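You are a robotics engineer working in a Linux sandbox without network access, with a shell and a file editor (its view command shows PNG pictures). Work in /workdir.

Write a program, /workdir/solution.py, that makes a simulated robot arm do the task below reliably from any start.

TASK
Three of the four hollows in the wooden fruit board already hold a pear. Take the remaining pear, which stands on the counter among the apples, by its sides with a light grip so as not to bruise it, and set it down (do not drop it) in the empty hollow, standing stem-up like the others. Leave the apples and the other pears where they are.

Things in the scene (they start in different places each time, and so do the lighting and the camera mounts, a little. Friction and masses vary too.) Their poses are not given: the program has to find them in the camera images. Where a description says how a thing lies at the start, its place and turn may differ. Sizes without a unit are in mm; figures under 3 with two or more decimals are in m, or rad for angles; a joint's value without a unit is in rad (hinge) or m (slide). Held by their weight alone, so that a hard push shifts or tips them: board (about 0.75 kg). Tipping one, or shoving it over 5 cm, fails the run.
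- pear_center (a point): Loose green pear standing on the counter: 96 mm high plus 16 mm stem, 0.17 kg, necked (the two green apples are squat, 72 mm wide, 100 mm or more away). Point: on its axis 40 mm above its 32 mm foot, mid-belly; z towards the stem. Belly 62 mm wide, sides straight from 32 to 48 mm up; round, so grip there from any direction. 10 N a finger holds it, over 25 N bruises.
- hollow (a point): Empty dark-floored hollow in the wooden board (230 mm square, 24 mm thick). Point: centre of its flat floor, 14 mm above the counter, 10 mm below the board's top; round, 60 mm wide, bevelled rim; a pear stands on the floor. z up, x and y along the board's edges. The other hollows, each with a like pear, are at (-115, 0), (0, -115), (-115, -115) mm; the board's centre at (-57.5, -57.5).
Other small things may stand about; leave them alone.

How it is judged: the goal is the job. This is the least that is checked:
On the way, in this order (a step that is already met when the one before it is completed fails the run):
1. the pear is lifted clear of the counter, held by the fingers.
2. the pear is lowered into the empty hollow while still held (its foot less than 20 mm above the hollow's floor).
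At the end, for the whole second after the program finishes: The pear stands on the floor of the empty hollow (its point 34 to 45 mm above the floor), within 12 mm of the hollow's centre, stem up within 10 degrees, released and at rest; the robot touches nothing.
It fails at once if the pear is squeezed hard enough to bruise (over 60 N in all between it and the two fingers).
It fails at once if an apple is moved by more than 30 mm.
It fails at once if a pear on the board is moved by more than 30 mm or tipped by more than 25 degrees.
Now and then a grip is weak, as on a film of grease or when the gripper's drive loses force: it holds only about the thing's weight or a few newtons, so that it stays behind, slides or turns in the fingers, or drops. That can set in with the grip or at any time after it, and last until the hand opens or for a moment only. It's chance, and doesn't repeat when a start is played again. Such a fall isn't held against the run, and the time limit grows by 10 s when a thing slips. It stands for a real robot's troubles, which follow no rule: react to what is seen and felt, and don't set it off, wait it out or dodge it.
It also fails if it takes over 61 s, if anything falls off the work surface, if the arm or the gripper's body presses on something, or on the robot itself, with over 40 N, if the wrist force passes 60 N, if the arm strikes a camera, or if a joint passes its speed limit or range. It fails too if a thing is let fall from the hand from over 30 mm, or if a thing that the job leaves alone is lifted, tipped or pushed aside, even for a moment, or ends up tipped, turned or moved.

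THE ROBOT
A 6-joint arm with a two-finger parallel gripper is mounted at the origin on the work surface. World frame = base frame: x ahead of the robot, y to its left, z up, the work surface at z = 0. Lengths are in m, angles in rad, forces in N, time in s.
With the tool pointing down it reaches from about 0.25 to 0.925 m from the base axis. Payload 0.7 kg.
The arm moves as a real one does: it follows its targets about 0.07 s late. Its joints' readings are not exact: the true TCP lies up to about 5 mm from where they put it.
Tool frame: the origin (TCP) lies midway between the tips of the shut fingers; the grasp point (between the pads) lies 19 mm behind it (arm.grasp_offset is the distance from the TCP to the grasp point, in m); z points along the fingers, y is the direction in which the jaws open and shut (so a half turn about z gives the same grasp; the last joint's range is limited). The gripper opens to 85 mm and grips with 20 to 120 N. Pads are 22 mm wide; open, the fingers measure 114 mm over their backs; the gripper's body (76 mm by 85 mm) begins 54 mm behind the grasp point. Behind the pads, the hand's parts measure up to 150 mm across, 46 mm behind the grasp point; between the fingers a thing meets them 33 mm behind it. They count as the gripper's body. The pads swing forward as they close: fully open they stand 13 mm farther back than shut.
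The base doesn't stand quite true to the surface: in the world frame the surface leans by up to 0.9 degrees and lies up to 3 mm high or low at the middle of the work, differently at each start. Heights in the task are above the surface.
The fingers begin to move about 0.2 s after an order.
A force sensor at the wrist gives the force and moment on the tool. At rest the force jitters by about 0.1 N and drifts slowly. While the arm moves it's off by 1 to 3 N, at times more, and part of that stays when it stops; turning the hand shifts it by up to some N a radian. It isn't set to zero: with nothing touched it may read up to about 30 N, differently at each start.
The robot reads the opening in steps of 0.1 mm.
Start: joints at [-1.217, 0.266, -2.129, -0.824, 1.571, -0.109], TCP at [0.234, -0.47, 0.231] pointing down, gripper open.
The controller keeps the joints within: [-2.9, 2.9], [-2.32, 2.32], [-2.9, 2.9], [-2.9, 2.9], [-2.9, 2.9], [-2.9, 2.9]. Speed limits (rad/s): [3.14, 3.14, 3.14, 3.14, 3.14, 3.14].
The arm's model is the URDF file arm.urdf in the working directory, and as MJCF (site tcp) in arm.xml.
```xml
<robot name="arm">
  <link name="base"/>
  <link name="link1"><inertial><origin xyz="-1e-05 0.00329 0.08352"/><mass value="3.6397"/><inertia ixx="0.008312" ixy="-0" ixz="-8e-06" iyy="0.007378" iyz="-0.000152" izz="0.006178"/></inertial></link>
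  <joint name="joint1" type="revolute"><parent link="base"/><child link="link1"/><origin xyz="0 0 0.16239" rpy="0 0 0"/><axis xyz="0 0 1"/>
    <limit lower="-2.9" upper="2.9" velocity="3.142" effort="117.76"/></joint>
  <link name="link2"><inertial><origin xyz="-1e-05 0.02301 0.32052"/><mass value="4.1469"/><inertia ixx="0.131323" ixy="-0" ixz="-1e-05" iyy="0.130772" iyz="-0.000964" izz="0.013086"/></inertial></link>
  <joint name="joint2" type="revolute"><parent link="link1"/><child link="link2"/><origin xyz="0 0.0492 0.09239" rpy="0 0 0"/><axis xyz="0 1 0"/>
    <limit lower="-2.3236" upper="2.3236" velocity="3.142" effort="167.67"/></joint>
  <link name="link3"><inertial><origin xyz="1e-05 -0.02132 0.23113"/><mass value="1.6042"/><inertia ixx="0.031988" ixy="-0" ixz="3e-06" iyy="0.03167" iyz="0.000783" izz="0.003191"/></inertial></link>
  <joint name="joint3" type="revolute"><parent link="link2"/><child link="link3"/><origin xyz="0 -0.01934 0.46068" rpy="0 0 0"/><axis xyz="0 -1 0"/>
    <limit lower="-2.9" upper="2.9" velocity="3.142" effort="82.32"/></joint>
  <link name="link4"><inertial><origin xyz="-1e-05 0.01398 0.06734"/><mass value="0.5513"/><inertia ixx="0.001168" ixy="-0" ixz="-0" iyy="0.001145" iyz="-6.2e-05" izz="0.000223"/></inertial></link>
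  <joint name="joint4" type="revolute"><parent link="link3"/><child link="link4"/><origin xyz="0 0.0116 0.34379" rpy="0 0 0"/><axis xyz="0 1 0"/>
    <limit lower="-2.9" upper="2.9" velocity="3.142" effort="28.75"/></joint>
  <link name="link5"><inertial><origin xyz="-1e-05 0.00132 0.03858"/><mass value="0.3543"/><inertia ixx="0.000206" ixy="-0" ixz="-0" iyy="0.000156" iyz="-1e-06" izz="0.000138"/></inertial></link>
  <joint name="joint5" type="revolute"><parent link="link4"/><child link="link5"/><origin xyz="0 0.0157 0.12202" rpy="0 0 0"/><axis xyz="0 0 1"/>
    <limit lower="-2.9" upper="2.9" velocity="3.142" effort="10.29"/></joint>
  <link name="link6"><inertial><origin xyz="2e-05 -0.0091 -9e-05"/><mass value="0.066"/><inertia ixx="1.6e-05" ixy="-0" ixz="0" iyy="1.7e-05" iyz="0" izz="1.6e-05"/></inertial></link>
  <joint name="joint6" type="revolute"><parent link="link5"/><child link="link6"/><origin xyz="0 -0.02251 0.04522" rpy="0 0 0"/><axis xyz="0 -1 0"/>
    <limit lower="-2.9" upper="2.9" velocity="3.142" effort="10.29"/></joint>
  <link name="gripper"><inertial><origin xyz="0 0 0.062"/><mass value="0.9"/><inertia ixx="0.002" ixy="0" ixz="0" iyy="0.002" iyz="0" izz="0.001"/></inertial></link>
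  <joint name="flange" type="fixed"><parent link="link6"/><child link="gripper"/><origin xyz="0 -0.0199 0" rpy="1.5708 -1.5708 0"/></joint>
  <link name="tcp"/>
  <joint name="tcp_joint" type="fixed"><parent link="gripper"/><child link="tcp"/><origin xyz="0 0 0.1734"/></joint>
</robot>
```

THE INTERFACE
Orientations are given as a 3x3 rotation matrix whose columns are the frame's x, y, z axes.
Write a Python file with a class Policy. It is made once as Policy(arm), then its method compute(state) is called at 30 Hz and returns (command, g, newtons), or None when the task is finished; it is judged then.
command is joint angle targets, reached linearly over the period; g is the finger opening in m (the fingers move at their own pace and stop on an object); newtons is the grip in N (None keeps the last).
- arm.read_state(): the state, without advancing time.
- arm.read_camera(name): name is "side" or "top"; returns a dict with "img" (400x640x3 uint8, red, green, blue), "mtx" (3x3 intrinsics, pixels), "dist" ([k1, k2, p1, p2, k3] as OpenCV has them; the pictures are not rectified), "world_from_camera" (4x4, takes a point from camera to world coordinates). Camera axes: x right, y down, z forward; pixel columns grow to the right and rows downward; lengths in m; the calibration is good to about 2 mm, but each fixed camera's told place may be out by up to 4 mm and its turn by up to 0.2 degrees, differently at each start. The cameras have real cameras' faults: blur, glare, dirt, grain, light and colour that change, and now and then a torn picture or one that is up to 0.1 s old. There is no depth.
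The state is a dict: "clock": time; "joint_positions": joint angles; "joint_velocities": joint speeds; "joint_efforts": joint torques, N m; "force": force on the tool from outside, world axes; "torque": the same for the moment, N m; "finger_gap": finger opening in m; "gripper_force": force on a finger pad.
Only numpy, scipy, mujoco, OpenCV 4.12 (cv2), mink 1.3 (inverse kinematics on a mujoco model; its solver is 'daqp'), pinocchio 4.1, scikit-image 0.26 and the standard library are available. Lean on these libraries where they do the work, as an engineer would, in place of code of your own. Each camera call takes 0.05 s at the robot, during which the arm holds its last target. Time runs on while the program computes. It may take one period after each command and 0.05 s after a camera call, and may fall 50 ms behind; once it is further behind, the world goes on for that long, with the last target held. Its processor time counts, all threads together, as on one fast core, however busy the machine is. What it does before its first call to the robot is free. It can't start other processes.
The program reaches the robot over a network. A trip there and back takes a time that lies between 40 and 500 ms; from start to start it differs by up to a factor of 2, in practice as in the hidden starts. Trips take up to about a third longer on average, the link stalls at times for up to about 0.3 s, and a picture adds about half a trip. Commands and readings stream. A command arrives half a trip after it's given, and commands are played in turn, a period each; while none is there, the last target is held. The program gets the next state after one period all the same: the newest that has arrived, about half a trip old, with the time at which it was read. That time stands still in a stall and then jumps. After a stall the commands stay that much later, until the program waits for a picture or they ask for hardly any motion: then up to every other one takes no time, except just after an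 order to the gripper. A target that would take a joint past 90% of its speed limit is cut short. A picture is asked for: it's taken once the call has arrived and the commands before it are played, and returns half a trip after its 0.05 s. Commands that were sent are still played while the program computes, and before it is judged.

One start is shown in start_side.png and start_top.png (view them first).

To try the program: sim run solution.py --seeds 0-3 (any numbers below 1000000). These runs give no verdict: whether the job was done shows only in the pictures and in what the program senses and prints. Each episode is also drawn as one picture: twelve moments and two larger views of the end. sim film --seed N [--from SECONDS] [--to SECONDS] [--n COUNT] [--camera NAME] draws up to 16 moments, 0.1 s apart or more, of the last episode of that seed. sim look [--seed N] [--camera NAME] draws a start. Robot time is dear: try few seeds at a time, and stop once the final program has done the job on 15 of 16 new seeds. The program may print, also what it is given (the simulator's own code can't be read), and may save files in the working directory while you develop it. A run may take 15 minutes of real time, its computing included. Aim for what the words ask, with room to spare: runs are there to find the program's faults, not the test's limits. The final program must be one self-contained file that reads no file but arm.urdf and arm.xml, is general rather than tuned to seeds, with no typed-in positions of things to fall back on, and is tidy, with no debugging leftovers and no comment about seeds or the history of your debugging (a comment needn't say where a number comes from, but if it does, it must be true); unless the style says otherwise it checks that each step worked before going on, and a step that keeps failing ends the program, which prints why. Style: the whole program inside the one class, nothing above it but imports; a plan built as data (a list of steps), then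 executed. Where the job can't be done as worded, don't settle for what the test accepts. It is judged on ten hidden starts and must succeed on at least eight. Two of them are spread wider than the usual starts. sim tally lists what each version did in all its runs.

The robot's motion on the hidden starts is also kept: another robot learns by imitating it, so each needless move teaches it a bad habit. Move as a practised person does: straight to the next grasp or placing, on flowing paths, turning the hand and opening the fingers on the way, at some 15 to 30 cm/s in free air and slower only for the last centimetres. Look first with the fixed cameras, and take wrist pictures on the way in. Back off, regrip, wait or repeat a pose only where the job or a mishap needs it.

View /workdir/start_side.png

View /workdir/start_top.png

```bash
cd /workdir; ls -la; cat arm.xml; sim --help; nproc
```

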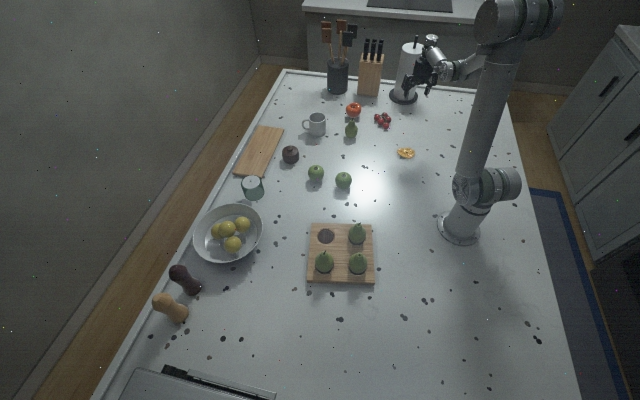

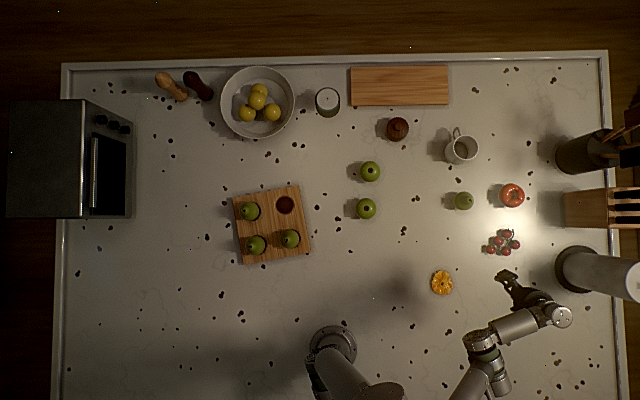

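```text
total 756
drwxr-xr-x  3 agent agent   4096 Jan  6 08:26 .
drwxr-xr-x 23 root  root    4096 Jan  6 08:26 ..
-rw-r--r--  1 agent agent   3029 Jan  1  1970 arm.urdf
-rw-r--r--  1 agent agent   2070 Jan  1  1970 arm.xml
drwxr-xr-x  2 agent agent   4096 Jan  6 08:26 pics
-rw-r--r--  1 agent agent 367365 Jan  1  1970 start_side.png
-rw-r--r--  1 agent agent 382592 Jan  1  1970 start_top.png
<mujoco model="arm">
  <compiler angle="radian" eulerseq="XYZ"/>
  <worldbody>
    <body name="link1" pos="0 0 0.16239" euler="0 0 0">
      <joint name="joint1" axis="0 0 1" range="-2.9 2.9" armature="2.61"/>
      <inertial pos="-1e-05 0.00329 0.08352" mass="3.6397" fullinertia="0.008312 0.007378 0.006178 -0 -8e-06 -0.000152"/>
      <body name="link2" pos="0 0.0492 0.09239" euler="0 0 0">
        <joint name="joint2" axis="0 1 0" range="-2.3236 2.3236" armature="4.22"/>
        <inertial pos="-1e-05 0.02301 0.32052" mass="4.1469" fullinertia="0.131323 0.130772 0.013086 -0 -1e-05 -0.000964"/>
        <body name="link3" pos="0 -0.01934 0.46068" euler="0 0 0">
          <joint name="joint3" axis="0 -1 0" range="-2.9 2.9" armature="0.944"/>
          <inertial pos="1e-05 -0.02132 0.23113" mass="1.6042" fullinertia="0.031988 0.03167 0.003191 -0 3e-06 0.000783"/>
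          <body name="link4" pos="0 0.0116 0.34379" euler="0 0 0">
            <joint name="joint4" axis="0 1 0" range="-2.9 2.9" armature="0.153"/>
            <inertial pos="-1e-05 0.01398 0.06734" mass="0.5513" fullinertia="0.001168 0.001145 0.000223 -0 -0 -6.2e-05"/>
            <body name="link5" pos="0 0.0157 0.12202" euler="0 0 0">
              <joint name="joint5" axis="0 0 1" range="-2.9 2.9" armature="0.0351"/>
              <inertial pos="-1e-05 0.00132 0.03858" mass="0.3543" fullinertia="0.000206 0.000156 0.000138 -0 -0 -1e-06"/>
              <body name="link6" pos="0 -0.02251 0.04522" euler="0 0 0">
                <joint name="joint6" axis="0 -1 0" range="-2.9 2.9" armature="0.0277"/>
                <inertial pos="2e-05 -0.0091 -9e-05" mass="0.066" fullinertia="1.6e-05 1.7e-05 1.6e-05 -0 0 0"/>
                <body name="gripper" pos="0 -0.0199 0" euler="1.5708 -1.5708 0">
                  <inertial pos="0 0 0.062" mass="0.9" diaginertia="0.002 0.002 0.001"/>
                  <site name="tcp" pos="0 0 0.1734"/>
                </body>
              </body>
            </body>
          </body>
        </body>
      </body>
    </body>
  </worldbody>
</mujoco>usage: sim [-h] {run,look,film,tally} ...

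positional arguments:
  {run,look,film,tally}

options:
  -h, --help            show this help message and exit
4
```

```bash
cd /workdir; for c in run look film tally; do sim $c --help; done; sim look --seed 1; ls pics; python -c "import cv2,mujoco,matplotlib; print('ok')"
```

```text
usage: sim run [-h] [--seeds SEEDS] [--film] program

positional arguments:
  program

options:
  -h, --help     show this help message and exit
  --seeds SEEDS
  --film
usage: sim look [-h] [--seed SEED] [--camera CAMERA]

options:
  -h, --help       show this help message and exit
  --seed SEED
  --camera CAMERA
usage: sim film [-h] [--seed SEED] [--from START] [--to STOP] [--n N]
                [--camera CAMERA]

options:
  -h, --help       show this help message and exit
  --seed SEED
  --from START
  --to STOP
  --n N
  --camera CAMERA
usage: sim tally [-h] [program]

positional arguments:
  program

options:
  -h, --help  show this help message and exit
picture: /workdir/pics/look_1.png
look_1.png
Traceback (most recent call last):
  File "<string>", line 1, in <module>
    import cv2,mujoco,matplotlib; print('ok')
    ^^^^^^^^^^^^^^^^^^^^^^^^^^^^
ModuleNotFoundError: No module named 'matplotlib'
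```

View /workdir/pics/look_1.png

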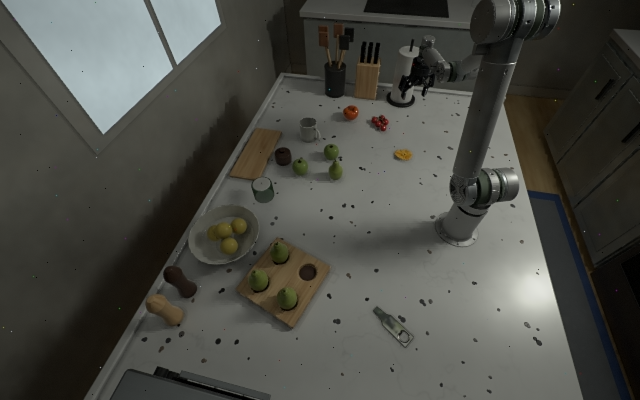

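```bash
cd /workdir; mkdir -p dev data; cat > dev/capture.py <<'E'
import numpy as np, pickle, time, os
class Policy:
    def __init__(s, arm):
        s.arm=arm
    def compute(s, st):
        out={'st':st,'pics':[]}
        t=[st['clock']]
        for n in ['top','side','top','side']:
            out['pics'].append((n,s.arm.read_camera(n))); t.append(s.arm.read_state()['clock'])
        print(np.round(t,3), [a for a in dir(s.arm) if a[0]!='_'], s.arm.grasp_offset)
        k=len(os.listdir('/workdir/data'))
        fn='/workdir/data/c%03d_%d.pkl'%(k,os.getpid())
        pickle.dump(out,open(fn,'wb')); print(fn)
        return None
E
time sim run dev/capture.py --seeds 0-7; ls data pics
```

```text
seed 0: ran (2.16 s)
  peaks (forces smoothed over 0.04 s; joint_speed as a share of its limit): {'wrist_N': 0.02, 'joint_speed': 0.0}
  printed:
    [0.    0.158 0.375 0.592 0.808] ['Unreachable', 'grasp_offset', 'read_camera', 'read_state'] 0.0187
    /workdir/data/c002_1010.pkl
seed 1: ran (2.02 s)
  peaks (forces smoothed over 0.04 s; joint_speed as a share of its limit): {'wrist_N': 0.02, 'joint_speed': 0.0}
  printed:
    [0.    0.142 0.317 0.5   0.683] ['Unreachable', 'grasp_offset', 'read_camera', 'read_state'] 0.0187
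    /workdir/data/c000_1014.pkl
seed 2: ran (2.02 s)
  peaks (forces smoothed over 0.04 s; joint_speed as a share of its limit): {'wrist_N': 0.02, 'joint_speed': 0.0}
  printed:
    [0.    0.133 0.317 0.492 0.675] ['Unreachable', 'grasp_offset', 'read_camera', 'read_state'] 0.0187
    /workdir/data/c001_1016.pkl
seed 3: ran (2.16 s)
  peaks (forces smoothed over 0.04 s; joint_speed as a share of its limit): {'wrist_N': 0.02, 'joint_speed': 0.0}
  printed:
    [0.    0.158 0.375 0.6   0.808] ['Unreachable', 'grasp_offset', 'read_camera', 'read_state'] 0.0187
    /workdir/data/c003_1015.pkl
seed 4: ran (2.16 s)
  peaks (forces smoothed over 0.04 s; joint_speed as a share of its limit): {'wrist_N': 0.02, 'joint_speed': 0.0}
  printed:
    [0.    0.167 0.383 0.6   0.808] ['Unreachable', 'grasp_offset', 'read_camera', 'read_state'] 0.0187
    /workdir/data/c004_1830.pkl
seed 5: ran (2.31 s)
  peaks (forces smoothed over 0.04 s; joint_speed as a share of its limit): {'wrist_N': 0.02, 'joint_speed': 0.0}
  printed:
    [0.    0.192 0.433 0.675 0.933] ['Unreachable', 'grasp_offset', 'read_camera', 'read_state'] 0.0187
    /workdir/data/c006_1882.pkl
seed 6: ran (2.13 s)
  peaks (forces smoothed over 0.04 s; joint_speed as a share of its limit): {'wrist_N': 0.02, 'joint_speed': 0.0}
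  printed:
    [0.    0.158 0.358 0.567 0.767] ['Unreachable', 'grasp_offset', 'read_camera', 'read_state'] 0.0187
    /workdir/data/c005_1885.pkl
seed 7: ran (2.34 s)
  peaks (forces smoothed over 0.04 s; joint_speed as a share of its limit): {'wrist_N': 0.02, 'joint_speed': 0.0}
  printed:
    [0.    0.183 0.458 0.708 0.975] ['Unreachable', 'grasp_offset', 'read_camera', 'read_state'] 0.0187
    /workdir/data/c007_1888.pkl
8 run
data:
c000_1014.pkl
c001_1016.pkl
c002_1010.pkl
c003_1015.pkl
c004_1830.pkl
c005_1885.pkl
c006_1882.pkl
c007_1888.pkl

pics:
look_1.png

real	0m12.338s
user	0m0.033s
sys	0m0.000s
```

```bash
cd /workdir; cat > dev/m.py <<'E'
import pickle,glob,numpy as np,cv2
np.set_printoptions(precision=4,suppress=True)
D=[pickle.load(open(f,'rb')) for f in sorted(glob.glob('data/c*.pkl'))]
for d in D[:2]:
    print(d['st'])
    for n,p in d['pics'][:2]: print(n,p['mtx'],p['dist'],p['world_from_camera'],p.keys())
T=[cv2.resize(d['pics'][0][1]['img'][50:330,170:570,::-1],None,fx=2,fy=2,interpolation=cv2.INTER_CUBIC) for d in D]
S=[cv2.resize(d['pics'][1][1]['img'][80:360,170:470,::-1],None,fx=2,fy=2,interpolation=cv2.INTER_CUBIC) for d in D]
for k in range(2):
    cv2.imwrite('pics/m%d.png'%k,np.vstack([np.hstack([T[i],S[i]]) for i in range(4*k,4*k+4)]))
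E
python dev/m.py
```

View /workdir/pics/m0.png

View /workdir/pics/m1.png

```text
{'clock': 0.0, 'joint_positions': array([-1.2171,  0.2662, -2.1291, -0.8231,  1.5708, -0.1091]), 'joint_velocities': array([-0.0005,  0.0002, -0.0016, -0.0005,  0.002 ,  0.0016]), 'joint_efforts': array([  0.212 , -16.5752,  11.4347,  -2.5405,   0.0335,   0.0206]), 'force': array([ 0.77  , -4.8959, -2.2225]), 'torque': array([0.0218, 0.009 , 0.0025]), 'gripper_force': 0.0, 'finger_gap': 0.085376}
top [[359.5      0.     327.5389]
 [  0.     359.1111 200.    ]
 [  0.       0.       1.    ]] [-0.0546  0.0641  0.0003 -0.     -0.0207] [[-0.0202 -0.9967  0.0781  0.4293]
 [-0.9998  0.0201 -0.0015 -0.0018]
 [-0.0001 -0.0781 -0.9969  1.2227]
 [ 0.      0.      0.      1.    ]] dict_keys(['img', 'mtx', 'dist', 'world_from_camera'])
side [[293.1111   0.     323.3667]
 [  0.     293.1111 195.9111]
 [  0.       0.       1.    ]] [0. 0. 0. 0. 0.] [[-0.9762 -0.1687  0.1362  0.3634]
 [-0.2168  0.7633 -0.6086  0.7   ]
 [-0.0014 -0.6236 -0.7817  0.9633]
 [ 0.      0.      0.      1.    ]] dict_keys(['img', 'mtx', 'dist', 'world_from_camera'])
{'clock': 0.0, 'joint_positions': array([-1.2171,  0.2662, -2.1291, -0.8231,  1.5708, -0.1091]), 'joint_velocities': array([-0.0008, -0.0009,  0.0012,  0.0008,  0.0014, -0.0017]), 'joint_efforts': array([ -0.1158, -16.4891,  11.4771,  -2.5507,  -0.0046,  -0.016 ]), 'force': array([-0.1995, -1.8736, -7.3949]), 'torque': array([ 0.0547, -0.1064,  0.0269]), 'gripper_force': 0.0, 'finger_gap': 0.085376}
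top [[359.5      0.     327.5389]
 [  0.     359.1111 200.    ]
 [  0.       0.       1.    ]] [-0.0546  0.0641  0.0003 -0.     -0.0207] [[ 0.0149 -0.996   0.0878  0.4206]
 [-0.9998 -0.0162 -0.0148  0.0024]
 [ 0.0161 -0.0876 -0.996   1.224 ]
 [ 0.      0.      0.      1.    ]] dict_keys(['img', 'mtx', 'dist', 'world_from_camera'])
side [[293.1111   0.     323.3667]
 [  0.     293.1111 195.9111]
 [  0.       0.       1.    ]] [0. 0. 0. 0. 0.] [[-0.9665 -0.1992  0.1617  0.3445]
 [-0.2565  0.7575 -0.6003  0.6917]
 [-0.0029 -0.6217 -0.7833  0.9897]
 [ 0.      0.      0.      1.    ]] dict_keys(['img', 'mtx', 'dist', 'world_from_camera'])
```

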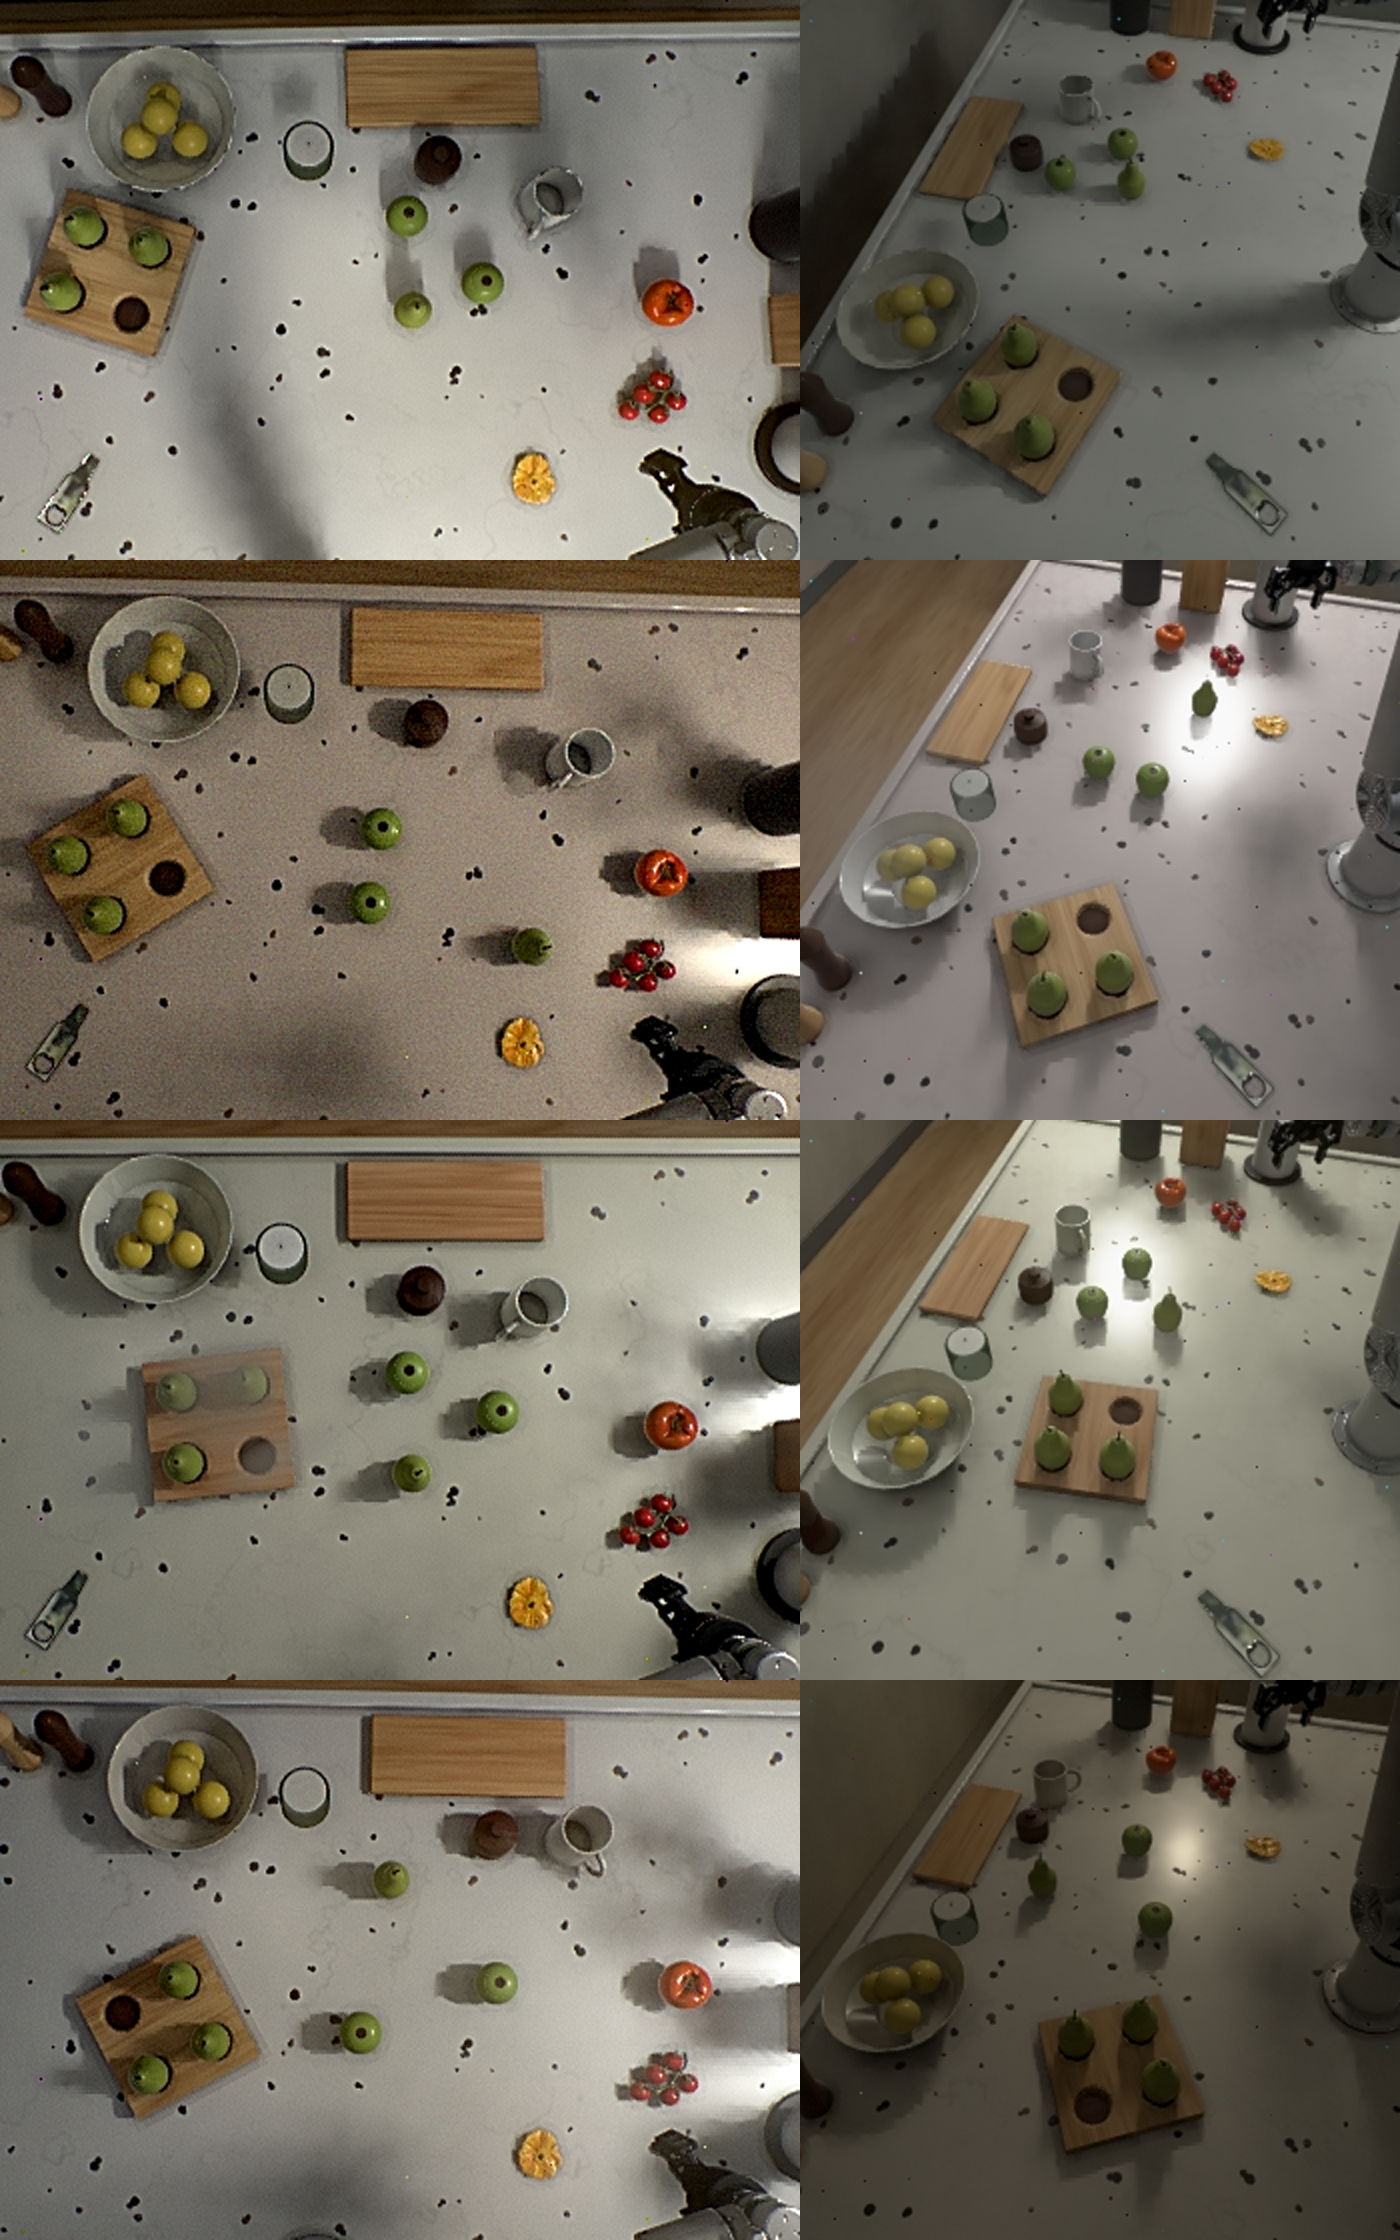

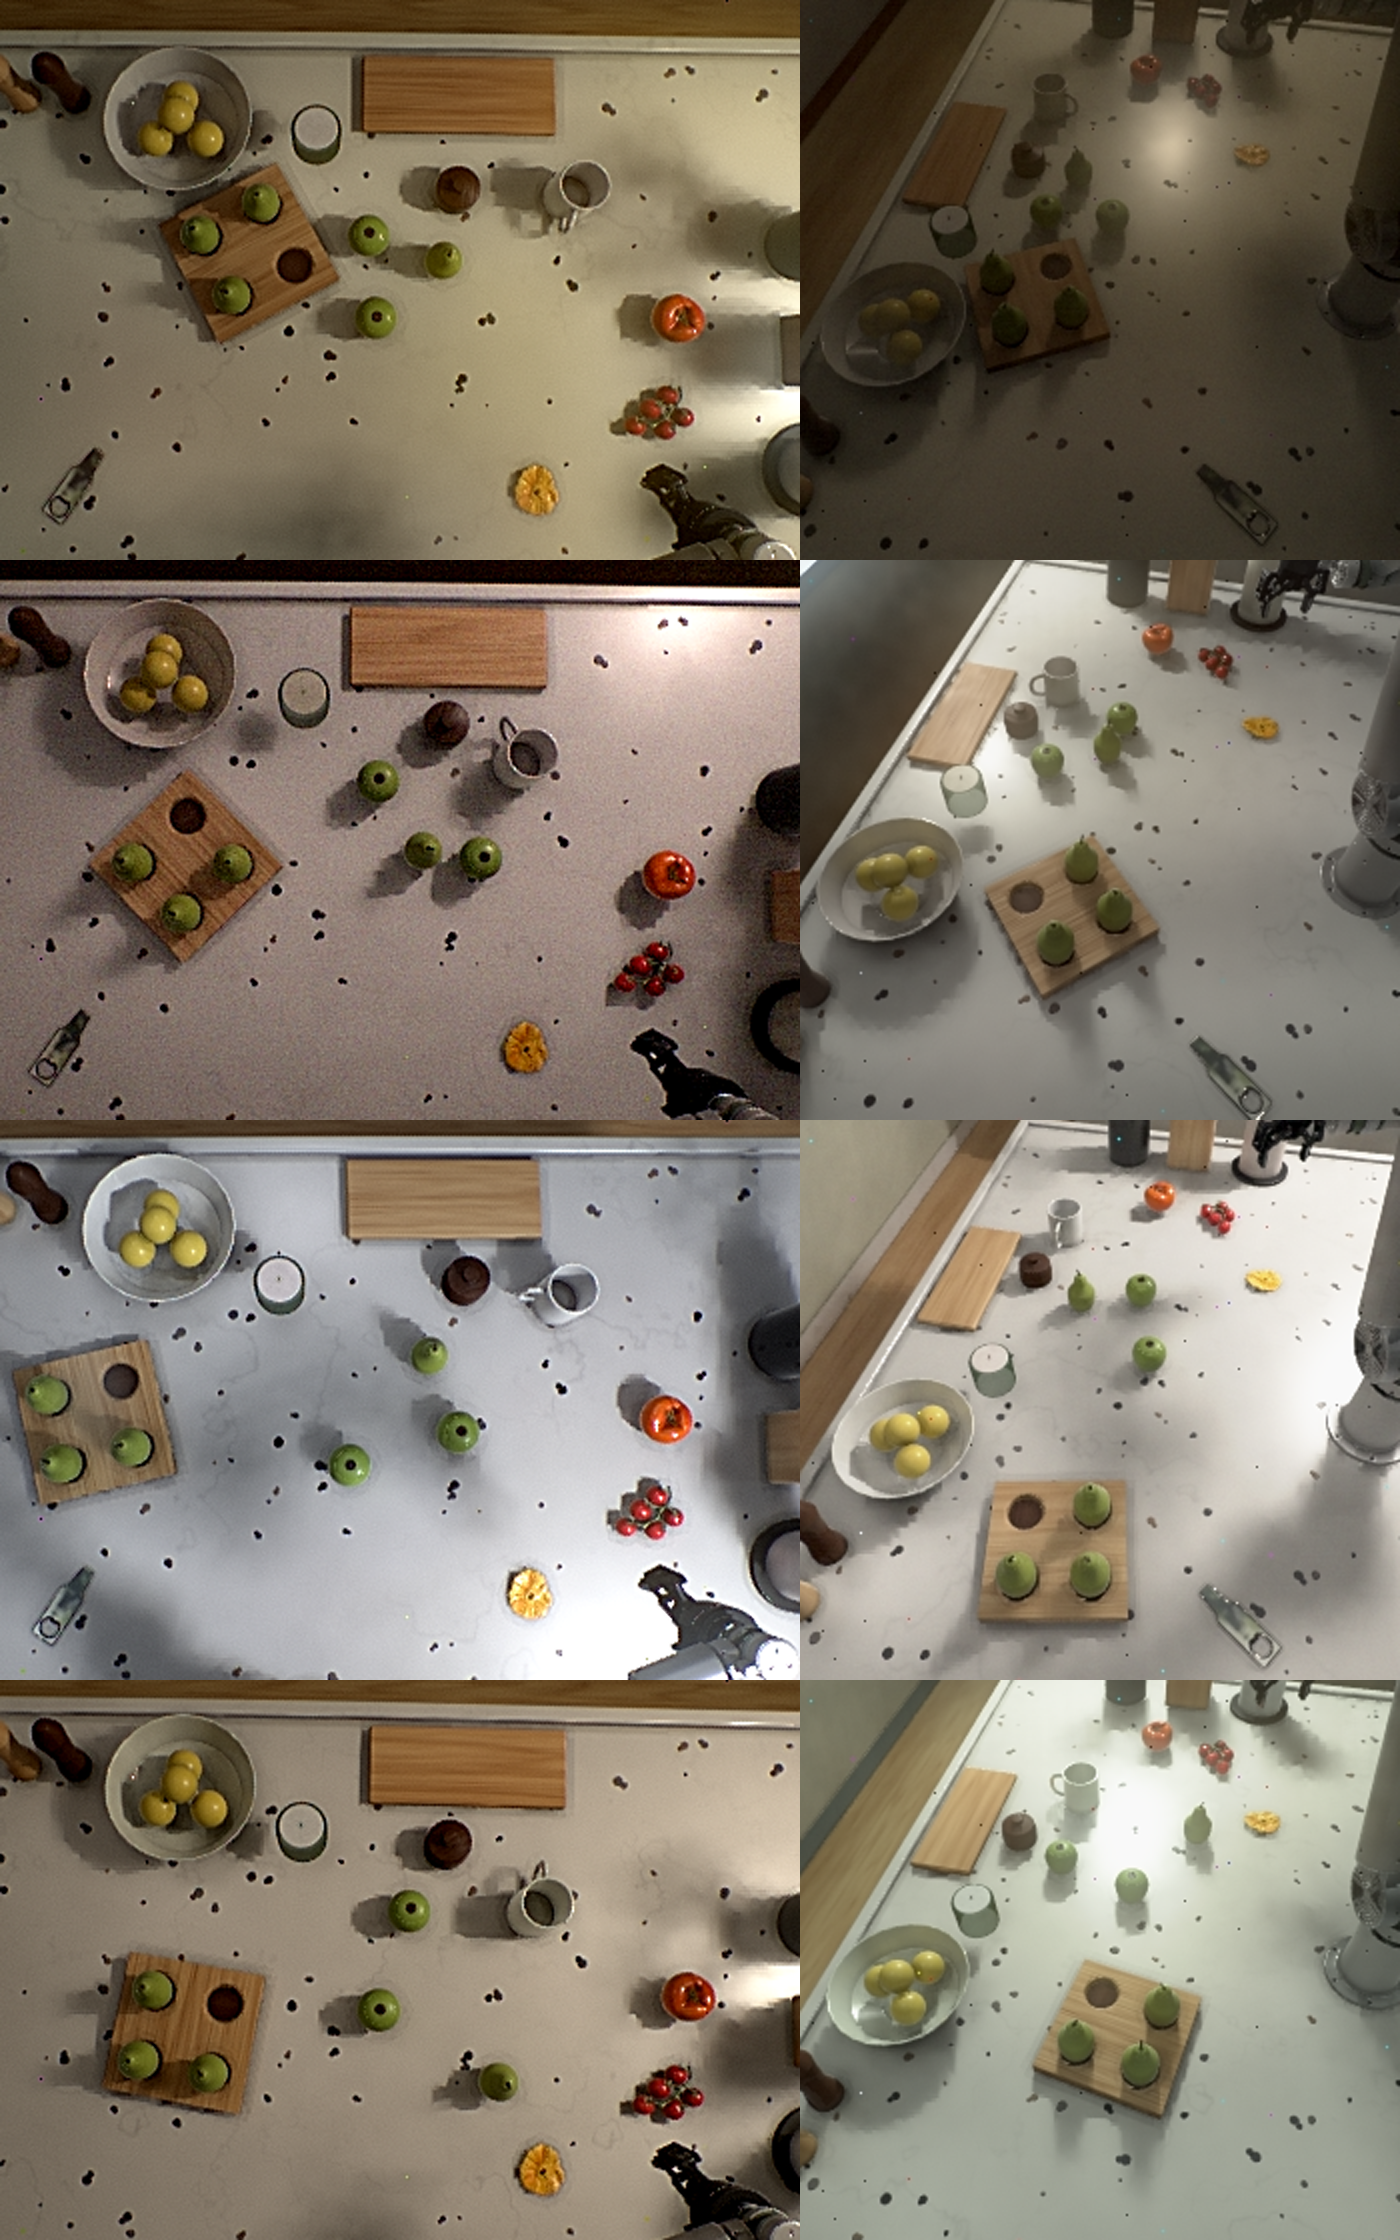

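```bash
cd /workdir; cat > dev/z.py <<'E'
import pickle,glob,numpy as np,cv2
D=[pickle.load(open(f,'rb')) for f in sorted(glob.glob('data/c*.pkl'))]
def c(i,k,x,y,w=100,h=80):
    im=(D[i]['pics'][k][1]['img'].astype(float)+D[i]['pics'][k+2][1]['img'])/2
    return cv2.resize(im[y:y+h,x:x+w,::-1].astype(np.uint8),None,fx=8,fy=8,interpolation=cv2.INTER_CUBIC)
cv2.imwrite('pics/z.png',np.vstack([np.hstack([c(6,1,270,115),c(6,1,250,255)]),np.hstack([c(6,0,320,155),c(6,0,170,160)])]))
E
python dev/z.py
```

View /workdir/pics/z.png

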